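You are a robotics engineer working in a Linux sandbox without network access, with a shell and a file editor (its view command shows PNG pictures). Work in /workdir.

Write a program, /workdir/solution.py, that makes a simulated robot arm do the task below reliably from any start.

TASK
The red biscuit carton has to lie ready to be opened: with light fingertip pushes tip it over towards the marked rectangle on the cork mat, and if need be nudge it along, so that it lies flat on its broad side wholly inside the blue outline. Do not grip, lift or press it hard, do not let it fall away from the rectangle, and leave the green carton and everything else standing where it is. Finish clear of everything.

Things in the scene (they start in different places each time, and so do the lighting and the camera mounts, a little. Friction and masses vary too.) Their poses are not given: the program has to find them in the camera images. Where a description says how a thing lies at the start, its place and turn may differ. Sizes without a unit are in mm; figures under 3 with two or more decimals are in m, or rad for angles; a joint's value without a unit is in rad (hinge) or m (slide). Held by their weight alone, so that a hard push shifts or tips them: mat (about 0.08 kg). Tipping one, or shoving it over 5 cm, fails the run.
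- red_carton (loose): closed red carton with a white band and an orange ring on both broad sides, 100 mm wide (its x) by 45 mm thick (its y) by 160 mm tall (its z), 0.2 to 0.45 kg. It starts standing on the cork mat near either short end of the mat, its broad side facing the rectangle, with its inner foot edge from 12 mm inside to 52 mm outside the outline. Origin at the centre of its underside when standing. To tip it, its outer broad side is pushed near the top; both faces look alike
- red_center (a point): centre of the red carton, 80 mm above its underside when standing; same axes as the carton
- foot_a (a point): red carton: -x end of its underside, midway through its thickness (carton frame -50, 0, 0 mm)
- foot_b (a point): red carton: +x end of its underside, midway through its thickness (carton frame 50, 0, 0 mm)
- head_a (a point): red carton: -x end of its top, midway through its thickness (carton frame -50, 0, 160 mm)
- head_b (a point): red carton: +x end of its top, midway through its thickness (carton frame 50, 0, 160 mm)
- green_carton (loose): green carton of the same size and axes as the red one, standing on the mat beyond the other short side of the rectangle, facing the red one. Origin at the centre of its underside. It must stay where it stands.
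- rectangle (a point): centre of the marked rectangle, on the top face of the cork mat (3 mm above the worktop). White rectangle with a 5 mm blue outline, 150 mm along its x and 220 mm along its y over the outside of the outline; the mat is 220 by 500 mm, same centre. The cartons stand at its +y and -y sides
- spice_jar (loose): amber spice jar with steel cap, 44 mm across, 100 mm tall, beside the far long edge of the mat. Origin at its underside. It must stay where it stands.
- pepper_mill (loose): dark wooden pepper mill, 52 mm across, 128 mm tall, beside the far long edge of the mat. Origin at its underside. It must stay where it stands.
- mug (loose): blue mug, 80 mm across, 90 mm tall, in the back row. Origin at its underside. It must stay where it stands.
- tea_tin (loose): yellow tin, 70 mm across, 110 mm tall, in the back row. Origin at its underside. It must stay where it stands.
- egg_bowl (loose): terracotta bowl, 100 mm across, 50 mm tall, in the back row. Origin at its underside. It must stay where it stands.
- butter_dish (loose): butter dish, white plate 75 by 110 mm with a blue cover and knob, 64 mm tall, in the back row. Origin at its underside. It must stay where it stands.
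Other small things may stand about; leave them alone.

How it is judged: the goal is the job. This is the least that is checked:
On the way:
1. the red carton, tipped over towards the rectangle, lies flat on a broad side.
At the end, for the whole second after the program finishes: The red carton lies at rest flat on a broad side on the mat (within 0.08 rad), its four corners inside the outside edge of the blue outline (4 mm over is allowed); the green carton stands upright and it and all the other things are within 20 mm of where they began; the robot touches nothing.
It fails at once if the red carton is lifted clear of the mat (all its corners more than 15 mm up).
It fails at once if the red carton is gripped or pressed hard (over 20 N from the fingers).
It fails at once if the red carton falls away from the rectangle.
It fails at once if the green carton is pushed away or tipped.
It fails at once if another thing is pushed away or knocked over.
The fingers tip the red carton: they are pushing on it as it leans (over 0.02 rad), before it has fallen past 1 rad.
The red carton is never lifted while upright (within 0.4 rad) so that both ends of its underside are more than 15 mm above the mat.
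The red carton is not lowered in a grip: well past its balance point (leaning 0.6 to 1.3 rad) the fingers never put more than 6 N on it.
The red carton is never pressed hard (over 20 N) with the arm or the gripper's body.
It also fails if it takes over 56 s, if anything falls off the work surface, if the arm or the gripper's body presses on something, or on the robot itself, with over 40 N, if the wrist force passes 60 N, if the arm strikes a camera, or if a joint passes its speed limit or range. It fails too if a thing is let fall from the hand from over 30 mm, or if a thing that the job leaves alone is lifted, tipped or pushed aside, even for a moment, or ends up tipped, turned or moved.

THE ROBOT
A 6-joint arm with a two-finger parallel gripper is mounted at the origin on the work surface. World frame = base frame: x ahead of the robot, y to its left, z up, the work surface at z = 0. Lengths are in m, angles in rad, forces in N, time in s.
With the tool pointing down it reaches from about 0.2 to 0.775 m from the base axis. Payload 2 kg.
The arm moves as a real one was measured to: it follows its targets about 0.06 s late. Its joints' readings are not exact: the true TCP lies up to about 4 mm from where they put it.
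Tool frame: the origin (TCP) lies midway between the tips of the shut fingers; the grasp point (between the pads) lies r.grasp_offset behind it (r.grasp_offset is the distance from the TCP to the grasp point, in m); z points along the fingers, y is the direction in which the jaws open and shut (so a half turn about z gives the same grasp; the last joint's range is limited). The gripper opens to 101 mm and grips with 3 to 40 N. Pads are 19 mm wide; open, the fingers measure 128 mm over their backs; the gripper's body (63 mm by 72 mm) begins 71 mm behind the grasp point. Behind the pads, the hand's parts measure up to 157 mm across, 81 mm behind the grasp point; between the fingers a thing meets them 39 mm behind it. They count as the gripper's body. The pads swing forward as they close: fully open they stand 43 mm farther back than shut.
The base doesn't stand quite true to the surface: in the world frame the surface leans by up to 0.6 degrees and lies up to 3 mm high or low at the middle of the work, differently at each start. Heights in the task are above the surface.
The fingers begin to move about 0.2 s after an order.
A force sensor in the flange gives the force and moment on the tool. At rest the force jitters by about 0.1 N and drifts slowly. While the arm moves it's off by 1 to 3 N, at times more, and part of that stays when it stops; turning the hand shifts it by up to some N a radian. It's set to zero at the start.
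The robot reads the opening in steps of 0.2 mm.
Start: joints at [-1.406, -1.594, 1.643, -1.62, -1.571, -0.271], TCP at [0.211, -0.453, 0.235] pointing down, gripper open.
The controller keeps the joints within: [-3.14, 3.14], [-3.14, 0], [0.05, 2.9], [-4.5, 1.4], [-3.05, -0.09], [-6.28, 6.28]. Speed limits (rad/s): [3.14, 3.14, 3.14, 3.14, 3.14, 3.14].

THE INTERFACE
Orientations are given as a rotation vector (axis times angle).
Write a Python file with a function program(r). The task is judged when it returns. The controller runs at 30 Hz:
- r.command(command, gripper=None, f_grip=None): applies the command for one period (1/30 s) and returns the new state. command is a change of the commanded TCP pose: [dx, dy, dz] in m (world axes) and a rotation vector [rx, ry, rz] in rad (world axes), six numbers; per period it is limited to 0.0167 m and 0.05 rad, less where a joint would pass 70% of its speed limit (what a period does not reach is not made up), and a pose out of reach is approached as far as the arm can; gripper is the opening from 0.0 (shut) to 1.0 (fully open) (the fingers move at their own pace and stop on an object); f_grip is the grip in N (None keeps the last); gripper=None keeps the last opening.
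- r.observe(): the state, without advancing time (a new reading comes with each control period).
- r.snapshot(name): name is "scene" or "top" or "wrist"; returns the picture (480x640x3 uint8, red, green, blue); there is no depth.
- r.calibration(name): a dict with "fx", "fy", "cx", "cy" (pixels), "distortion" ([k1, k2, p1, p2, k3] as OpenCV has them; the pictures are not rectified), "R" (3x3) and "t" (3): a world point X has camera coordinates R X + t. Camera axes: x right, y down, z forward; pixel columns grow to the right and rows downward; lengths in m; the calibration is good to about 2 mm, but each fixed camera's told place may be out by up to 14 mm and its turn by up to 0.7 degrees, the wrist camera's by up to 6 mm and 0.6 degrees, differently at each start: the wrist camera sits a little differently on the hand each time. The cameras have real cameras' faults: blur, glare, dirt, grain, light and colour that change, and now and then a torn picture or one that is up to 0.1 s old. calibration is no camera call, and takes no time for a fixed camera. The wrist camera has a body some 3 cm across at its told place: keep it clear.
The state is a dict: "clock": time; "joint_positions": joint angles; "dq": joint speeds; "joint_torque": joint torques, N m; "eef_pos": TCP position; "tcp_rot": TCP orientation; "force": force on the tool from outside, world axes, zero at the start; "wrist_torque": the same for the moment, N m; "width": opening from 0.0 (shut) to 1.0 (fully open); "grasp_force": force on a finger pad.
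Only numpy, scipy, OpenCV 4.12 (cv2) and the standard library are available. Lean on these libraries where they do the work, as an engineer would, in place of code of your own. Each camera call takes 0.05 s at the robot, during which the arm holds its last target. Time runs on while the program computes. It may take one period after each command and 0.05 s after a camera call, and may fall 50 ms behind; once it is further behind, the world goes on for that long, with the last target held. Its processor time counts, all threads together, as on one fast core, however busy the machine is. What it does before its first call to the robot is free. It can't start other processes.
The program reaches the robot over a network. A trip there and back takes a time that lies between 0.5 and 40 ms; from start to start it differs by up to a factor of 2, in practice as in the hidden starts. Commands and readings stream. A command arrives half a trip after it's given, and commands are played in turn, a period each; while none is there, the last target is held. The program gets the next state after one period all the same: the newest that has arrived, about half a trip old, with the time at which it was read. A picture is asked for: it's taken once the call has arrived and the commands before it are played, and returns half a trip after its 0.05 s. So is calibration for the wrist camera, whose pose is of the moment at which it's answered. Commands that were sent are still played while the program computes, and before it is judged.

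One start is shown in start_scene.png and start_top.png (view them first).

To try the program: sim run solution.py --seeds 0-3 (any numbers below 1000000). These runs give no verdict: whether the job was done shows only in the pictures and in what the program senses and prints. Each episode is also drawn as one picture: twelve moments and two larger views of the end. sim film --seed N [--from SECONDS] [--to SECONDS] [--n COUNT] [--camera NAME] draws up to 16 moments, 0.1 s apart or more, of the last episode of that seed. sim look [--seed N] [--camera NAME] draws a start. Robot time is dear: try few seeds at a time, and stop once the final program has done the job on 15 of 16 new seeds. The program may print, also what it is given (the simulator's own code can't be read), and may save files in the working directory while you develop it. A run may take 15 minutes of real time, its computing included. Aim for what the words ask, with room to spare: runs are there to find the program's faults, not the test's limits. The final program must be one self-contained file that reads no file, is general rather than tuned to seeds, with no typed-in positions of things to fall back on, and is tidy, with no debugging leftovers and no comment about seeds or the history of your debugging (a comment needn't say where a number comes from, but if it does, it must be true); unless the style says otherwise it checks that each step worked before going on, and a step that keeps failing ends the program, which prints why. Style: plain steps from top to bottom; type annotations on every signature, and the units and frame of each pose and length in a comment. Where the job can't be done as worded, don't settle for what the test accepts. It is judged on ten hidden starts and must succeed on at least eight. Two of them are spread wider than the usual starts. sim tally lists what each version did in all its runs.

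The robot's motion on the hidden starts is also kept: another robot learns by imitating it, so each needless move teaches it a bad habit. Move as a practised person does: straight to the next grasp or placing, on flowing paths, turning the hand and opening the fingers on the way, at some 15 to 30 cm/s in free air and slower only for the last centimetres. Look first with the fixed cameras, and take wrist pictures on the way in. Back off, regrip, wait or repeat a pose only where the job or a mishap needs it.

View /workdir/start_scene.png

View /workdir/start_top.png

```bash
cd /workdir; ls -la; sim --help; sim run --help; sim look --help; sim film --help; nproc; python3 -V
```

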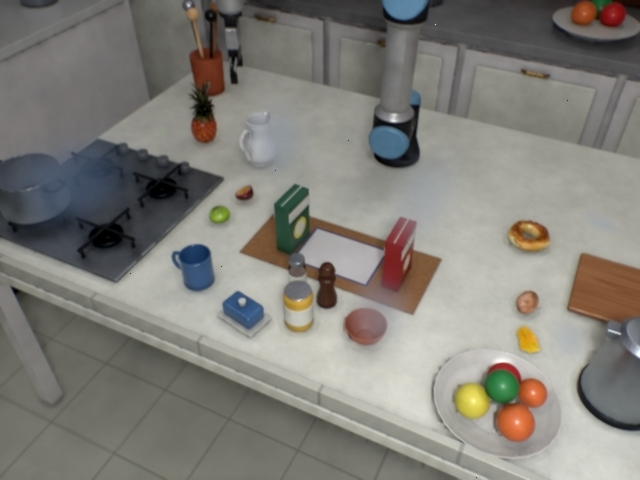

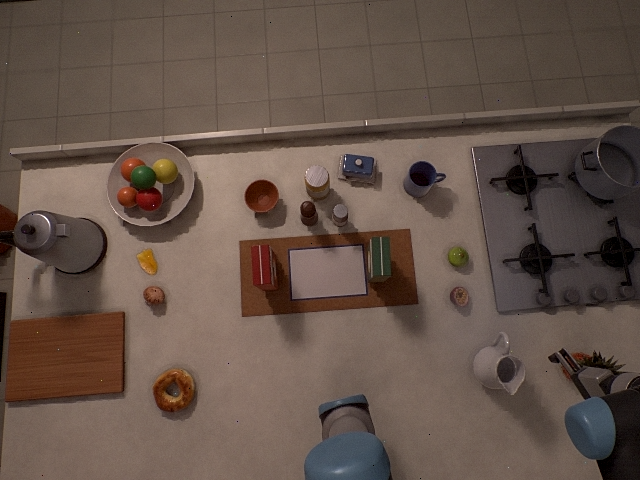

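```text
total 796
drwxr-xr-x  3 agent agent   4096 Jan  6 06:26 .
drwxr-xr-x 23 root  root    4096 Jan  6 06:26 ..
drwxr-xr-x  2 agent agent   4096 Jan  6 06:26 pics
-rw-r--r--  1 agent agent 346038 Jan  1  1970 start_scene.png
-rw-r--r--  1 agent agent 450954 Jan  1  1970 start_top.png
usage: sim [-h] {run,look,film,tally} ...

positional arguments:
  {run,look,film,tally}

options:
  -h, --help            show this help message and exit
usage: sim run [-h] [--seeds SEEDS] [--film] program

positional arguments:
  program

options:
  -h, --help     show this help message and exit
  --seeds SEEDS
  --film
usage: sim look [-h] [--seed SEED] [--camera CAMERA]

options:
  -h, --help       show this help message and exit
  --seed SEED
  --camera CAMERA
usage: sim film [-h] [--seed SEED] [--from START] [--to STOP] [--n N]
                [--camera CAMERA]

options:
  -h, --help       show this help message and exit
  --seed SEED
  --from START
  --to STOP
  --n N
  --camera CAMERA
4
Python 3.13.15
```

```bash
cd /workdir; mkdir -p data; cat > cap.py <<'E'
import numpy as np, pickle, os, time
def program(r):
    d={}
    for n in ("top","scene","wrist"):
        d[n]=[r.snapshot(n) for _ in range(3)]
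        d[n+"_cal"]=r.calibration(n)
    d["s"]=r.observe()
    k=len(os.listdir("data"))
    pickle.dump(d,open(f"data/c{k}_{time.time():.0f}.pkl","wb"))
    print(k,r.grasp_offset,d["s"],[d[n+"_cal"] for n in ("top","scene","wrist")], [a for a in dir(r) if a[0]!='_'])
E
sim run cap.py --seeds 0; ls data pics
```

```text
seed 0: ran (1.93 s)
  peaks (forces smoothed over 0.04 s; joint_speed as a share of its limit): {'wrist_N': 0.03, 'joint_speed': 0.0}
  printed:
    0 0.015 {'clock': 0.625, 'joint_positions': array([-1.406292, -1.593912,  1.6434  , -1.6203  , -1.5708  , -0.271308]), 'dq': array([ 0.00024281, -0.00033359,  0.00040677, -0.00072669, -0.00062671,
            0.00026567]), 'joint_torque': array([-1.15559676e-01, -2.11143089e+01, -2.25124431e+01, -2.42188219e+00,
            1.68892190e-03, -7.39868648e-02]), 'eef_pos': array([ 0.21107489, -0.45325479,  0.23499965]), 'tcp_rot': array([ 2.64914152e+00, -1.68865773e+00,  1.21626158e-05]), 'force': array([-0.12997116,  0.03968514, -0.07924606]), 'wrist_torque': array([-0.00592805, -0.00456279,  0.00252329]), 'grasp_force': 0.0, 'width': 1.0} [{'fx': 431.4, 'fy': 430.9333333333333, 'cx': 329.1466666666667, 'cy': 240.1, 'distortion': array([-5.457e-02,  6.415e-02,  2.800e-04, -1.000e-05, -2.073e-02]), 'R': array([[-0.03022905, -0.9995077 , -0.0084003 ],
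           [-0.97564249,  0.03133202, -0.21711758],
           [ 0.21727389,  0.00163243, -0.97610931]]), 't': array([0.04295276, 0.61762823, 1.12995851])}, {'fx': 604.5, 'fy': 604.5, 'cx': 332.2, 'cy': 239.0, 'distortion': array([0.0327, 0.    , 0.    , 0.    , 0.    ]), 'R': array([[-0.44088902,  0.89736536,  0.01876906],
           [ 0.59936123,  0.30991204, -0.73805193],
           [-0.66811899, -0.31414955, -0.67448282]]), 't': array([ 0.21330216, -0.27474558,  1.98361308])}, {'fx': 333.73333333333335, 'fy': 338.46666666666664, 'cx': 319.5, 'cy': 239.5, 'distortion': array([-0.0428, -0.001 ,  0.    ,  0.    ,  0.    ]), 'R': array([[-9.06220907e-01, -4.22804374e-01,  3.60380141e-04],
           [-3.92563273e-01,  8.41719367e-01,  3.70678545e-01],
           [-1.57027849e-01,  3.35775175e-01, -9.28761157e-01]]), 't': array([-0.00481927,  0.39034336,  0.59631125])}] ['MotionError', 'calibration', 'command', 'grasp_offset', 'observe', 'snapshot']
1 run
data:
c0_1799216837.pkl

pics:
```

```bash
cd /workdir; sed -i '$d' cap.py; sim run cap.py --seeds 1-15 | grep -v peaks; ls data pics; cat > m.py <<'E'
import pickle,glob,cv2,numpy as np
fs=sorted(glob.glob("data/c*.pkl"),key=lambda f:f.split('_')[1])
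D=[pickle.load(open(f,'rb')) for f in fs]
print(fs)
for n in ("top","scene"):
  for h in range(2):
    ims=[d[n][0] for d in D[h*8:h*8+8]]
    cv2.imwrite(f"m_{n}{h}.png",np.vstack([np.hstack(ims[i:i+3]+[np.zeros_like(ims[0])]*(3-len(ims[i:i+3]))) for i in range(0,8,3)])[...,::-1])
cv2.imwrite("w.png",D[0]["wrist"][0][...,::-1])
E
python3 m.py
```

```text
seed 1: ran (1.85 s)
seed 2: ran (1.87 s)
seed 3: ran (1.9 s)
seed 4: ran (1.89 s)
seed 5: ran (1.91 s)
seed 6: ran (1.88 s)
seed 7: ran (1.87 s)
seed 8: ran (1.87 s)
seed 9: ran (1.93 s)
seed 10: ran (1.9 s)
seed 11: ran (1.85 s)
seed 12: ran (1.89 s)
seed 13: ran (1.86 s)
seed 14: ran (1.87 s)
seed 15: ran (1.93 s)
15 run
data:
c0_1799216837.pkl
c10_1799216868.pkl
c11_1799216868.pkl
c12_1799216869.pkl
c13_1799216872.pkl
c14_1799216873.pkl
c15_1799216873.pkl
c1_1799216855.pkl
c2_1799216856.pkl
c3_1799216856.pkl
c4_1799216856.pkl
c5_1799216861.pkl
c6_1799216862.pkl
c7_1799216862.pkl
c8_1799216863.pkl
c9_1799216867.pkl

pics:
['data/c0_1799216837.pkl', 'data/c1_1799216855.pkl', 'data/c4_1799216856.pkl', 'data/c3_1799216856.pkl', 'data/c2_1799216856.pkl', 'data/c5_1799216861.pkl', 'data/c6_1799216862.pkl', 'data/c7_1799216862.pkl', 'data/c8_1799216863.pkl', 'data/c9_1799216867.pkl', 'data/c10_1799216868.pkl', 'data/c11_1799216868.pkl', 'data/c12_1799216869.pkl', 'data/c13_1799216872.pkl', 'data/c15_1799216873.pkl', 'data/c14_1799216873.pkl']
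```

View /workdir/m_top0.png

View /workdir/m_top1.png

View /workdir/m_scene0.png

View /workdir/m_scene1.png

View /workdir/w.png

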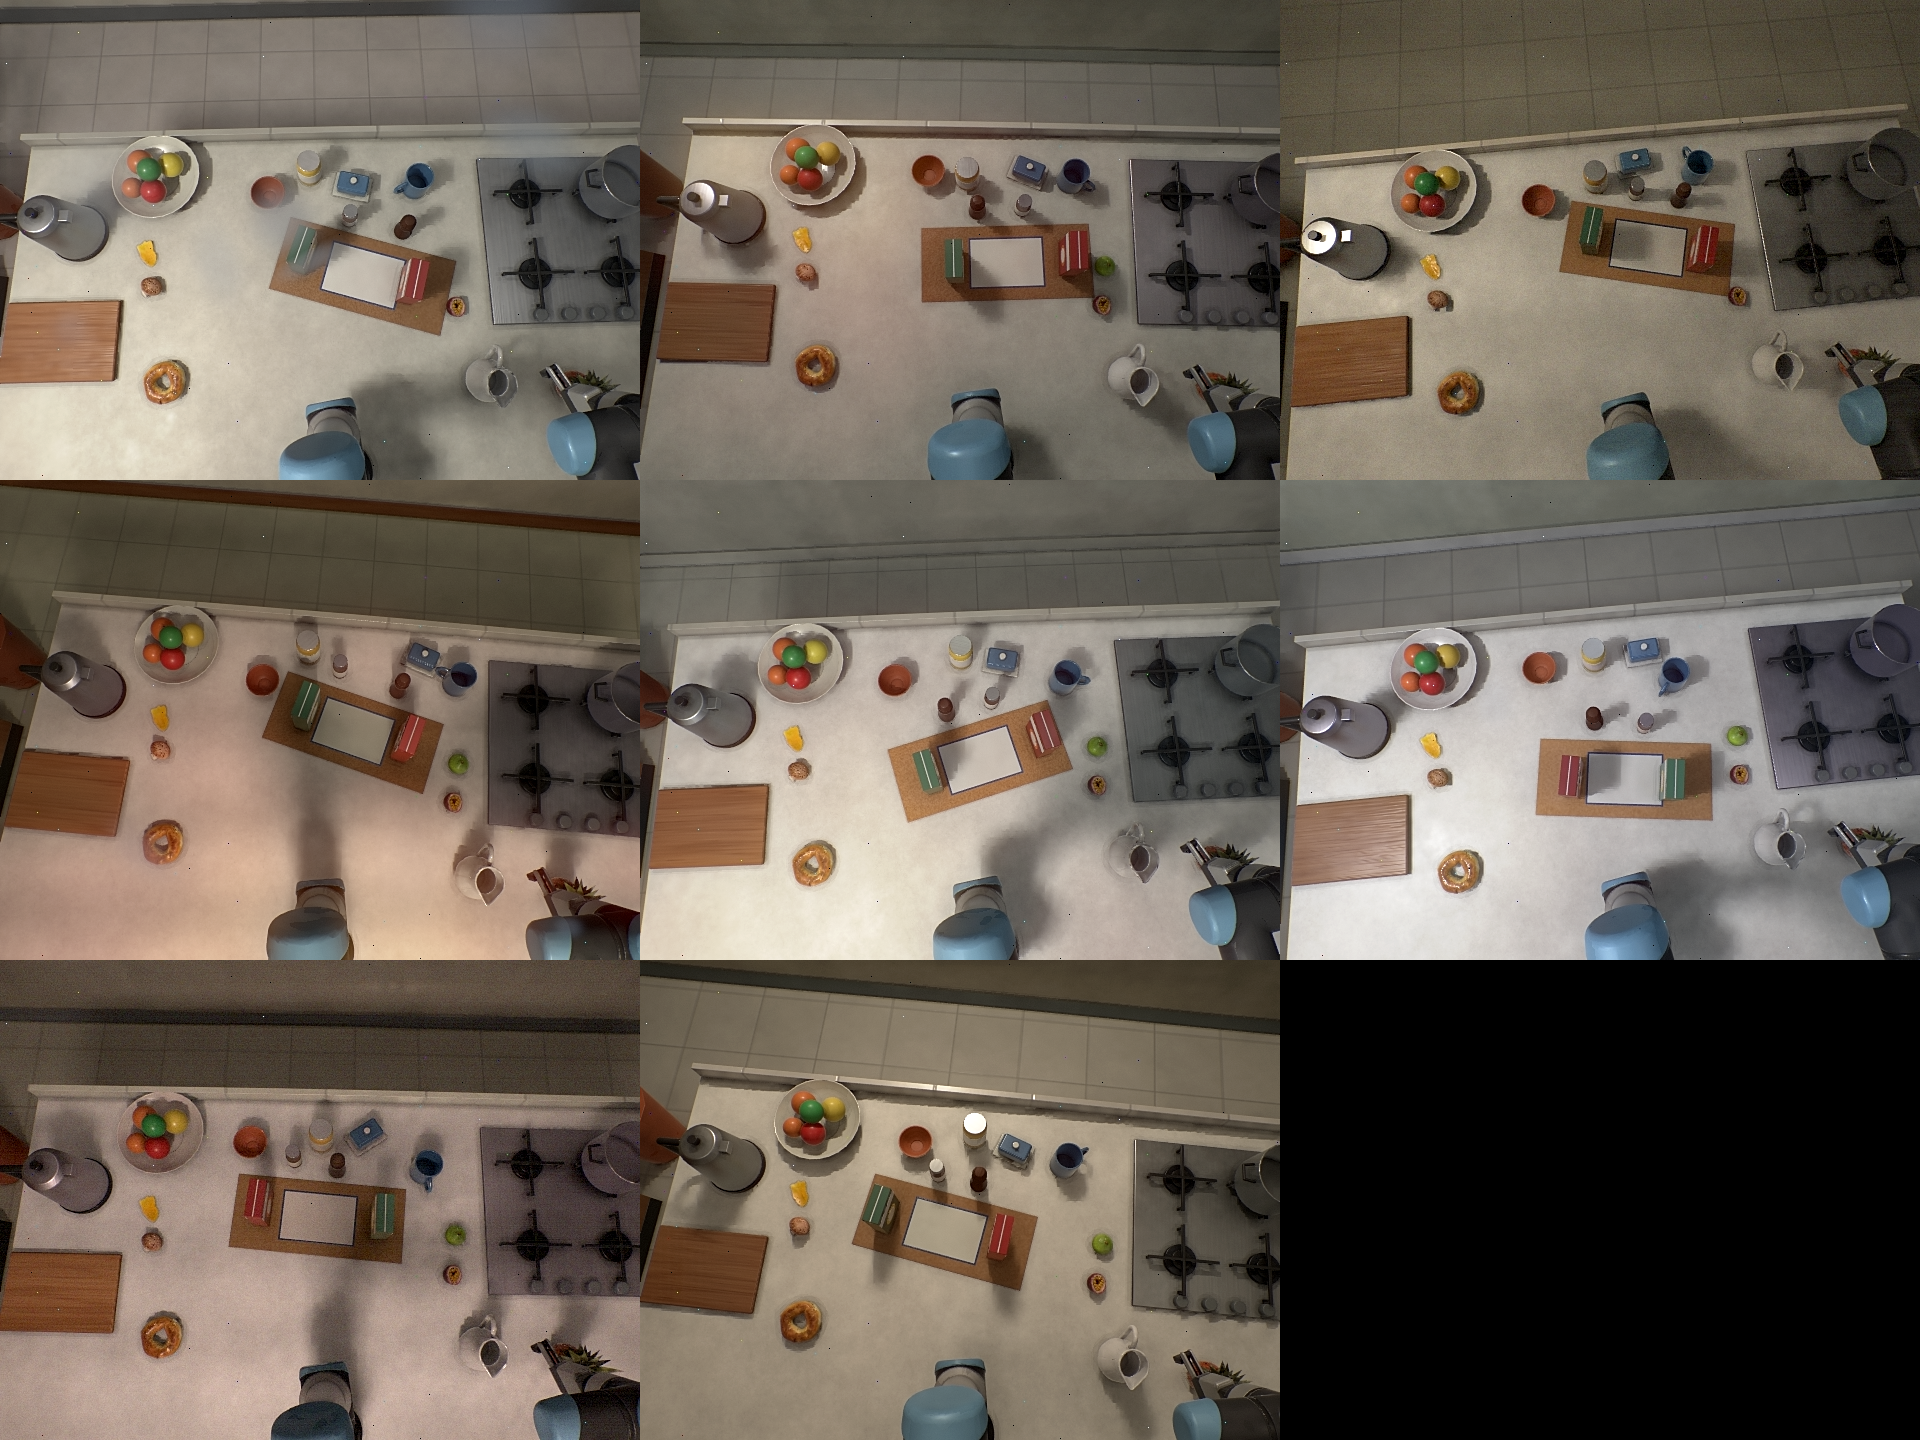

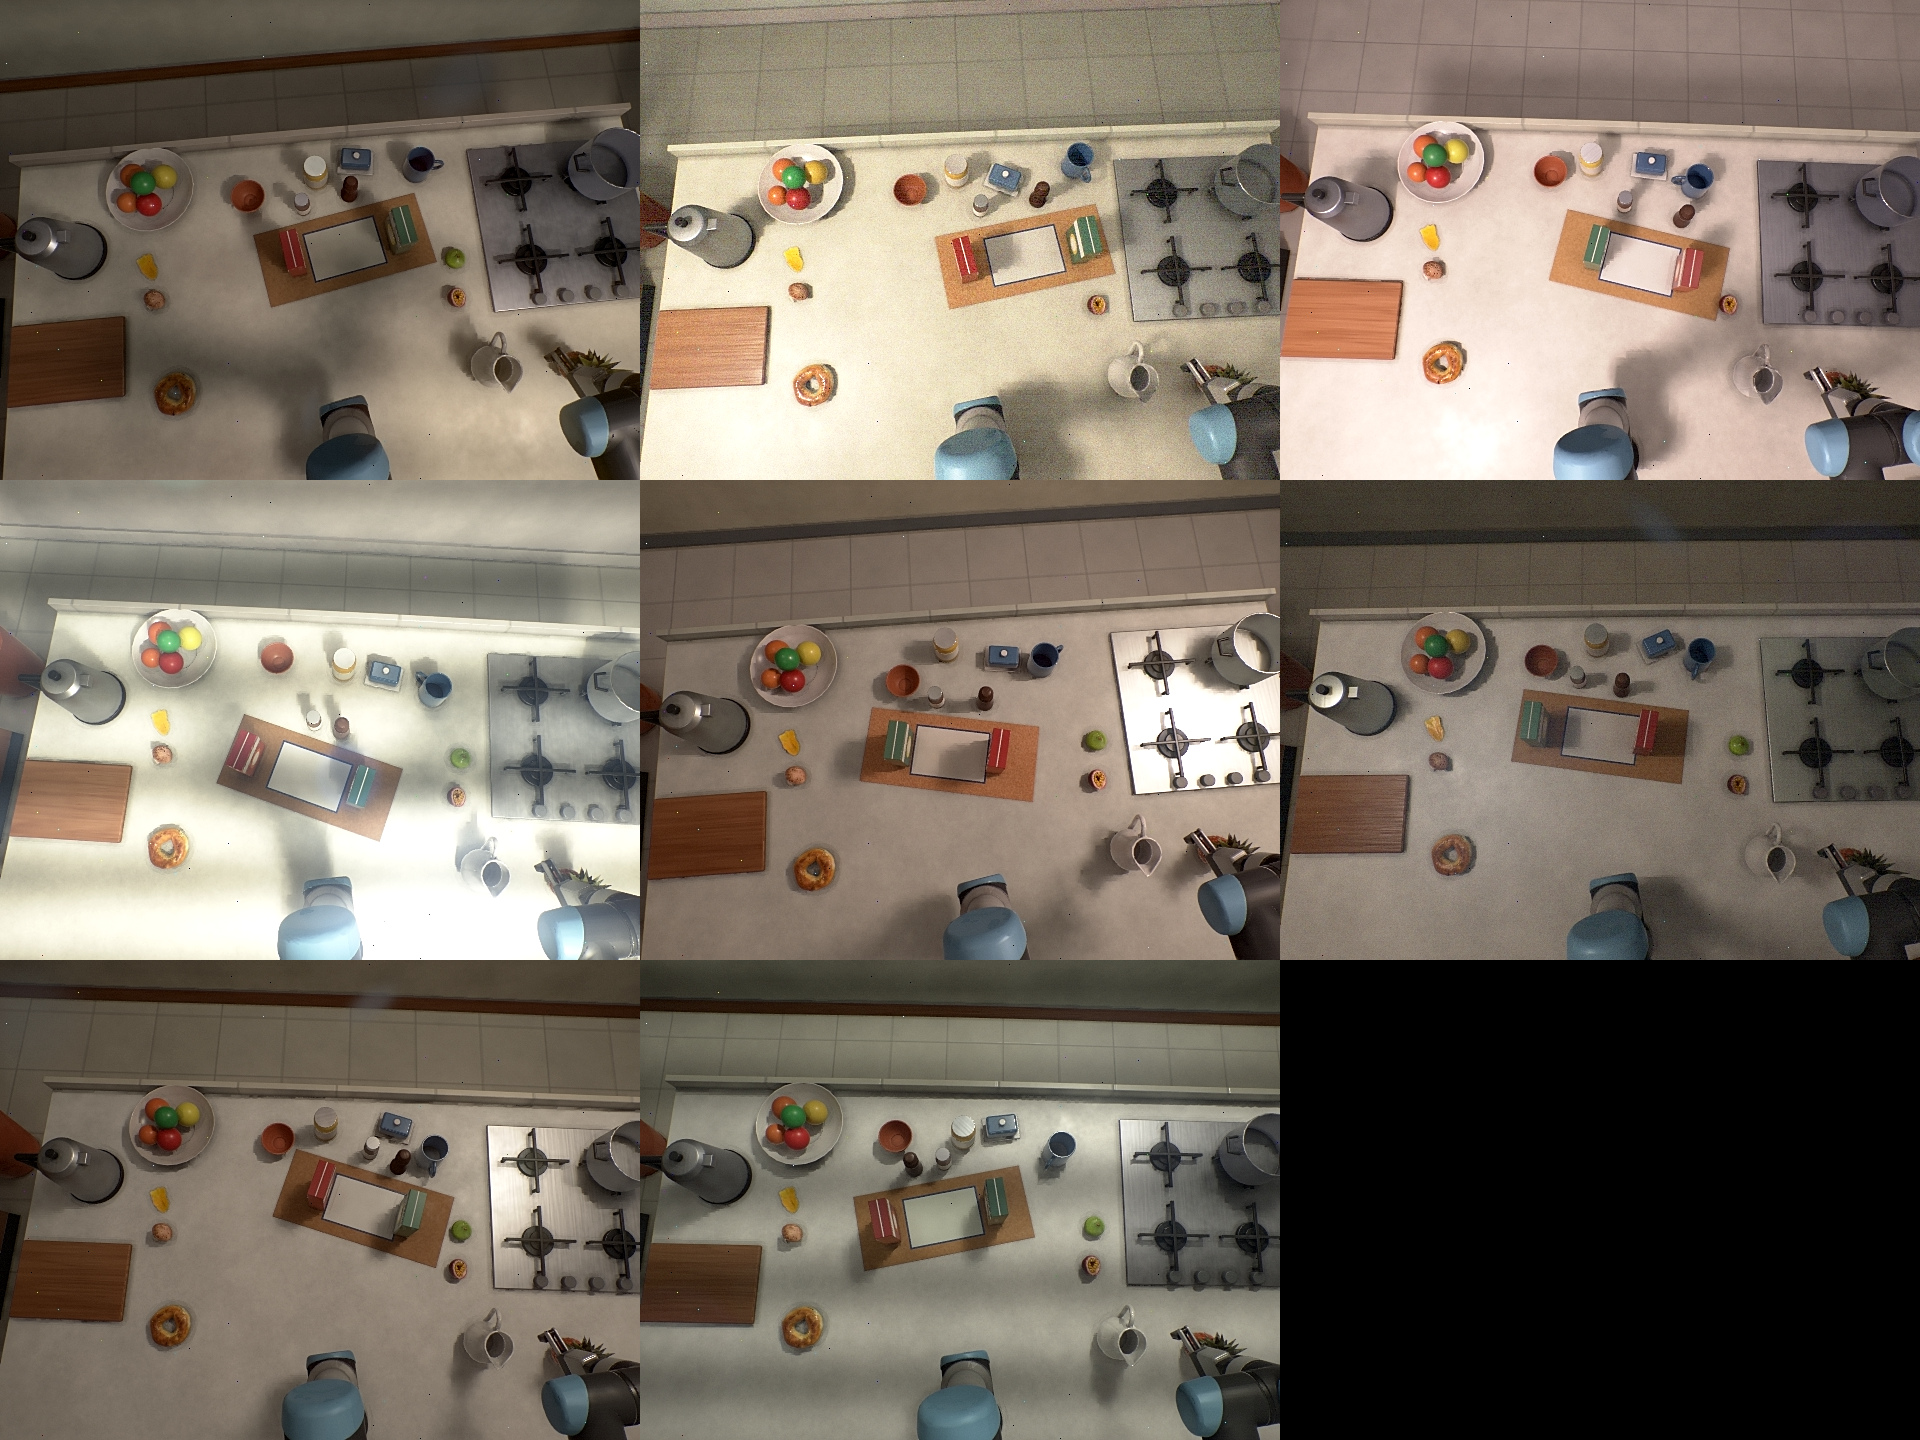

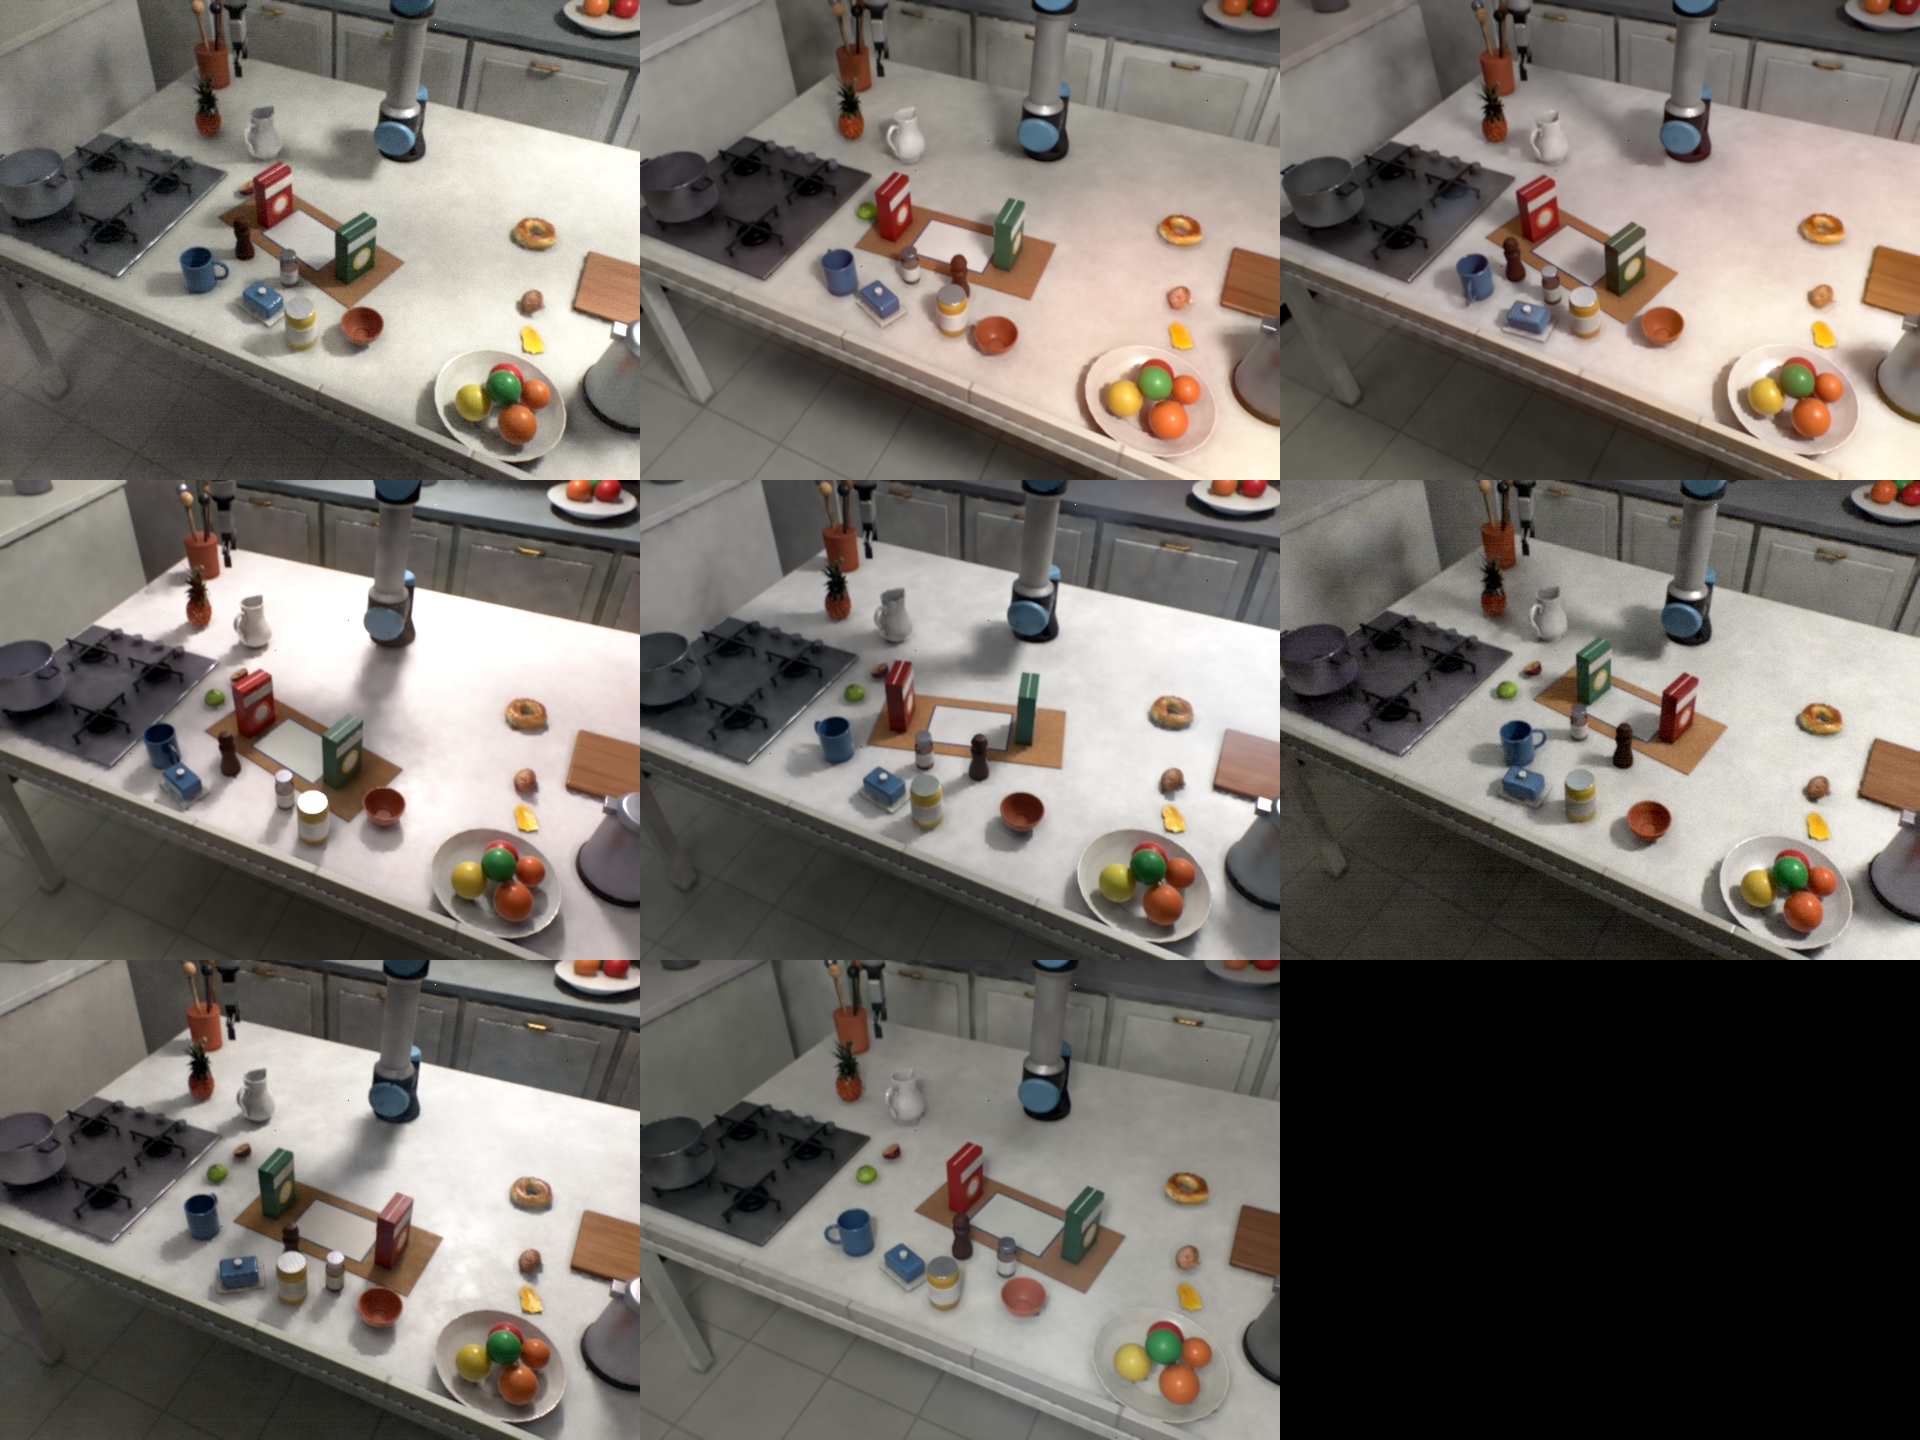

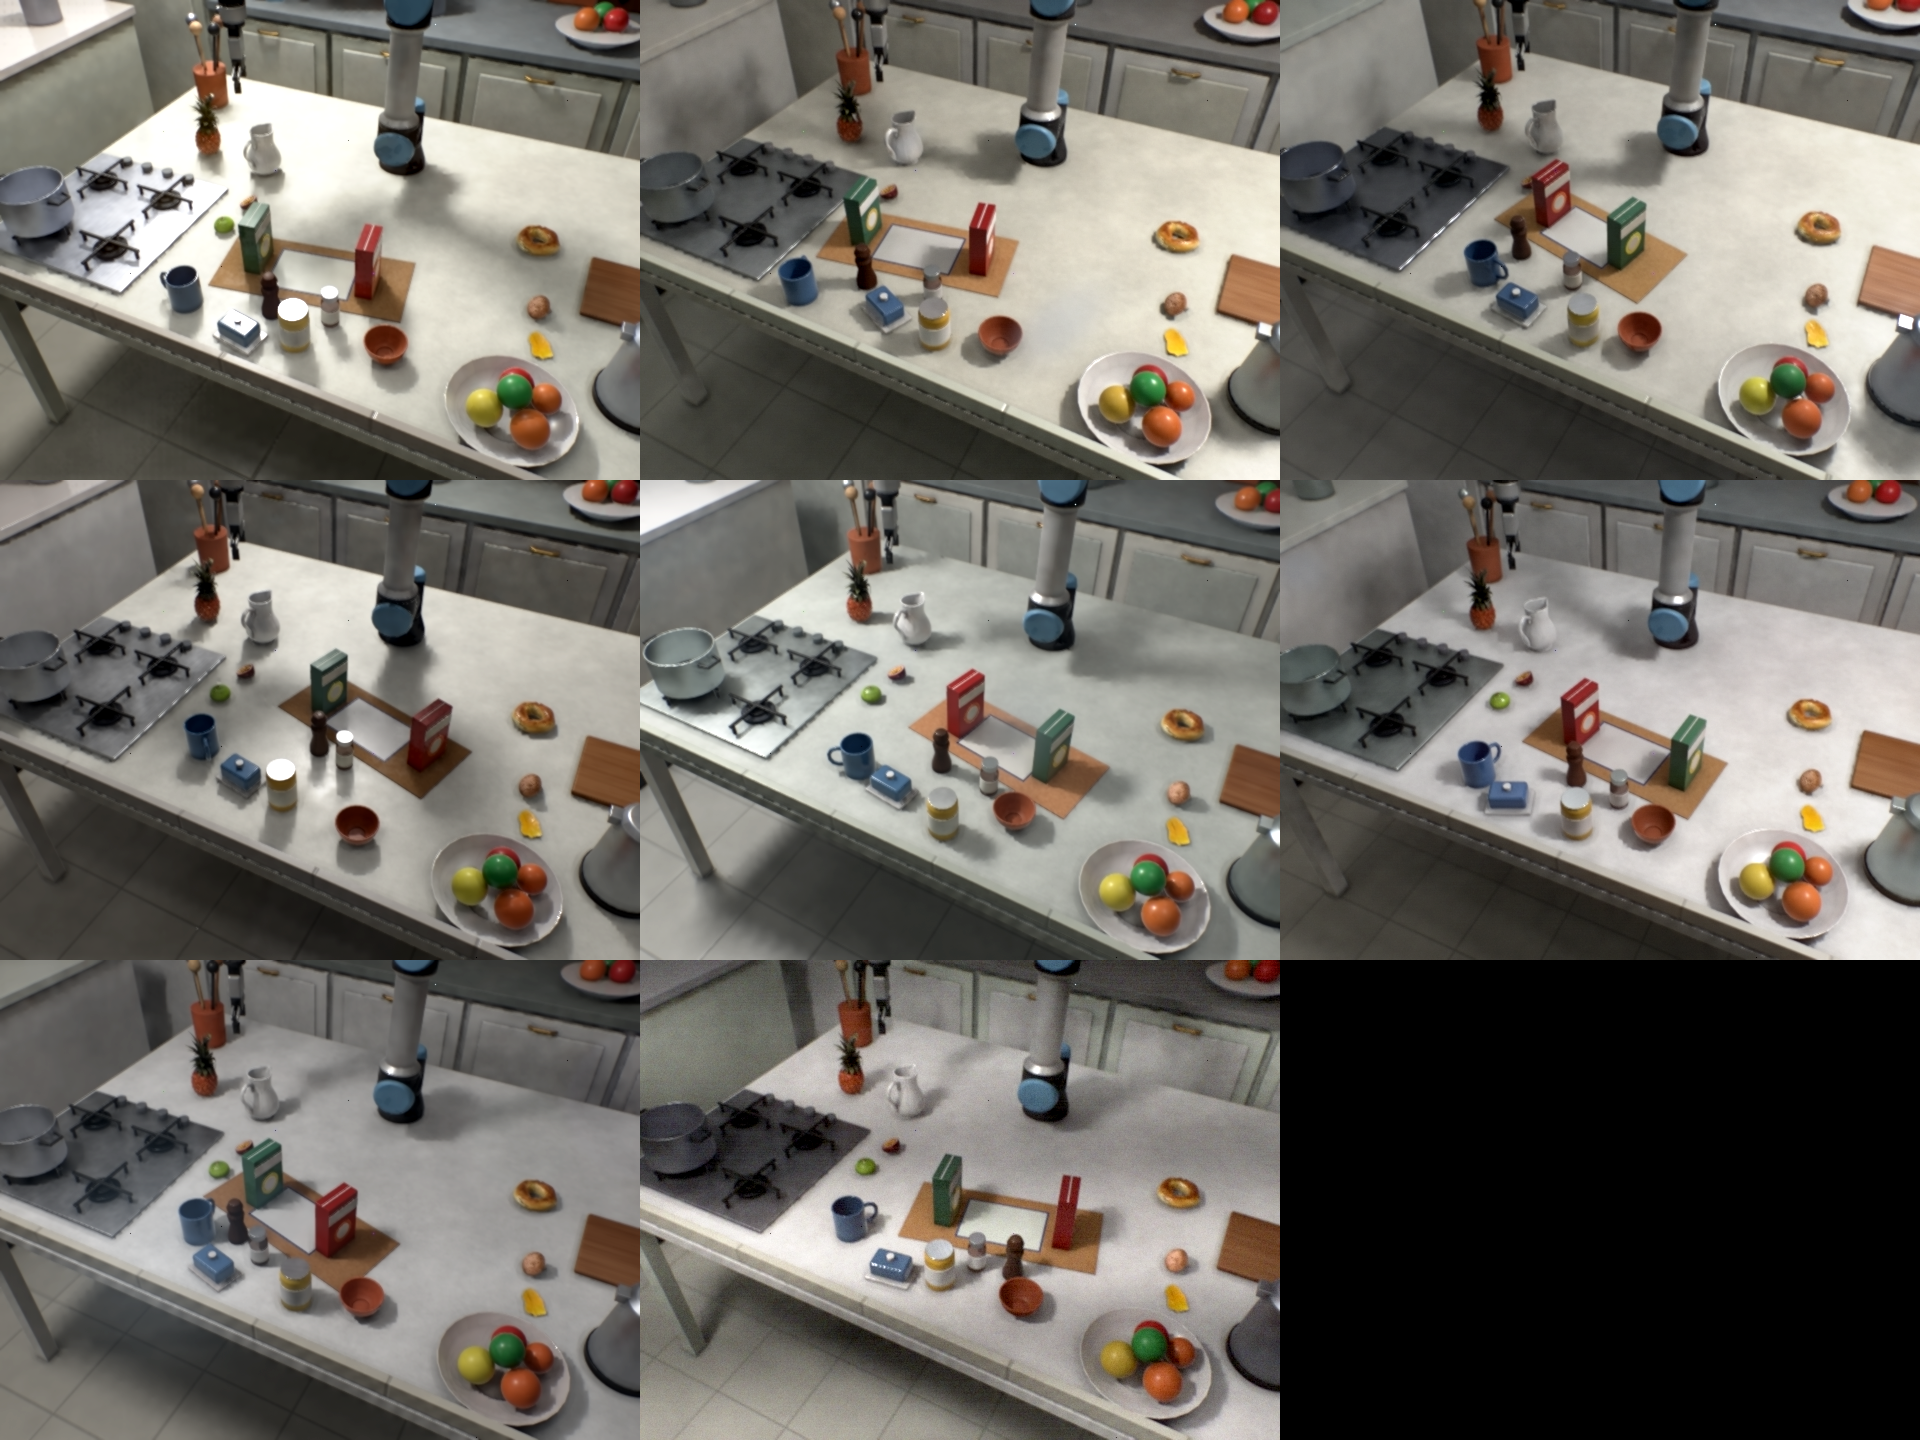

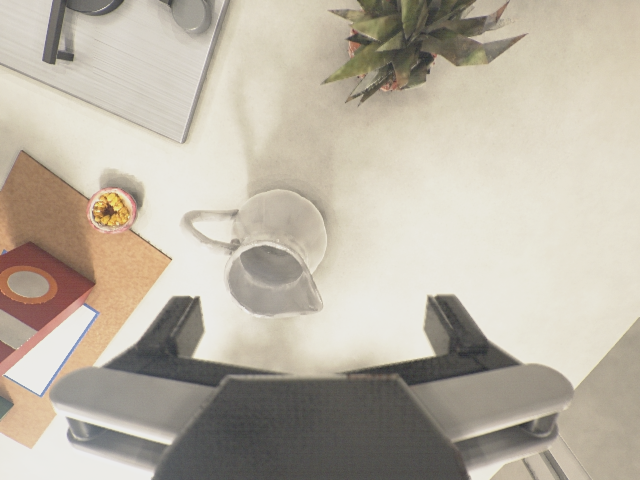

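```bash
cd /workdir; cat > f.py <<'E'
import pickle,glob,cv2,numpy as np
fs=sorted(glob.glob("data/c*.pkl"),key=lambda f:f.split('_')[1])
D=[pickle.load(open(f,'rb')) for f in fs]
rows=[]
for i in (0,3,6,9,11,13):
    im=D[i]["top"][0][180:350,200:490].astype(np.float32)
    im=cv2.GaussianBlur(im,(0,0),0.7)
    w=np.median(im.reshape(-1,3),0); im2=im/w*w.mean()
    R,G,B=im2.transpose(2,0,1); S=R+G+B+20
    red=np.minimum(R-G,R-2*G+B)/S; cork=(G-B)/S
    g=lambda f,k:np.repeat(np.clip(100+f*k,0,255)[...,None],3,2)
    rows.append(np.hstack([im,g(red,350),g(cork,800)]))
cv2.imwrite("f.png",cv2.resize(np.vstack(rows).astype(np.uint8)[...,::-1],None,fx=2,fy=2,interpolation=cv2.INTER_CUBIC))
for d in D:
    print(*[np.round(-d[n+"_cal"]["R"].T@d[n+"_cal"]["t"],3) for n in ("top","scene","wrist")])
E
python3 f.py
```

View /workdir/f.png

```text
[0.358 0.022 1.237] [1.584 0.517 1.131] [ 0.243 -0.531  0.409]
[0.349 0.035 1.258] [1.591 0.519 1.115] [ 0.243 -0.531  0.409]
[0.347 0.047 1.263] [1.599 0.528 1.108] [ 0.242 -0.531  0.409]
[0.341 0.03  1.254] [1.606 0.547 1.108] [ 0.243 -0.531  0.409]
[0.341 0.043 1.251] [1.599 0.505 1.071] [ 0.243 -0.531  0.409]
[0.345 0.041 1.239] [1.594 0.506 1.112] [ 0.242 -0.531  0.409]
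[0.377 0.025 1.251] [1.595 0.522 1.114] [ 0.243 -0.531  0.409]
[0.32  0.019 1.236] [1.571 0.504 1.092] [ 0.242 -0.531  0.409]
[0.371 0.045 1.253] [1.625 0.528 1.077] [ 0.242 -0.531  0.409]
[0.359 0.048 1.259] [1.594 0.538 1.086] [ 0.243 -0.531  0.409]
[0.381 0.02  1.264] [1.594 0.531 1.105] [ 0.243 -0.531  0.409]
[0.333 0.035 1.26 ] [1.573 0.545 1.104] [ 0.242 -0.531  0.409]
[0.342 0.053 1.243] [1.582 0.541 1.119] [ 0.243 -0.531  0.409]
[0.376 0.036 1.264] [1.611 0.527 1.107] [ 0.242 -0.531  0.409]
[0.344 0.033 1.258] [1.581 0.491 1.092] [ 0.242 -0.531  0.409]
[0.359 0.051 1.25 ] [1.595 0.523 1.103] [ 0.243 -0.531  0.409]
```

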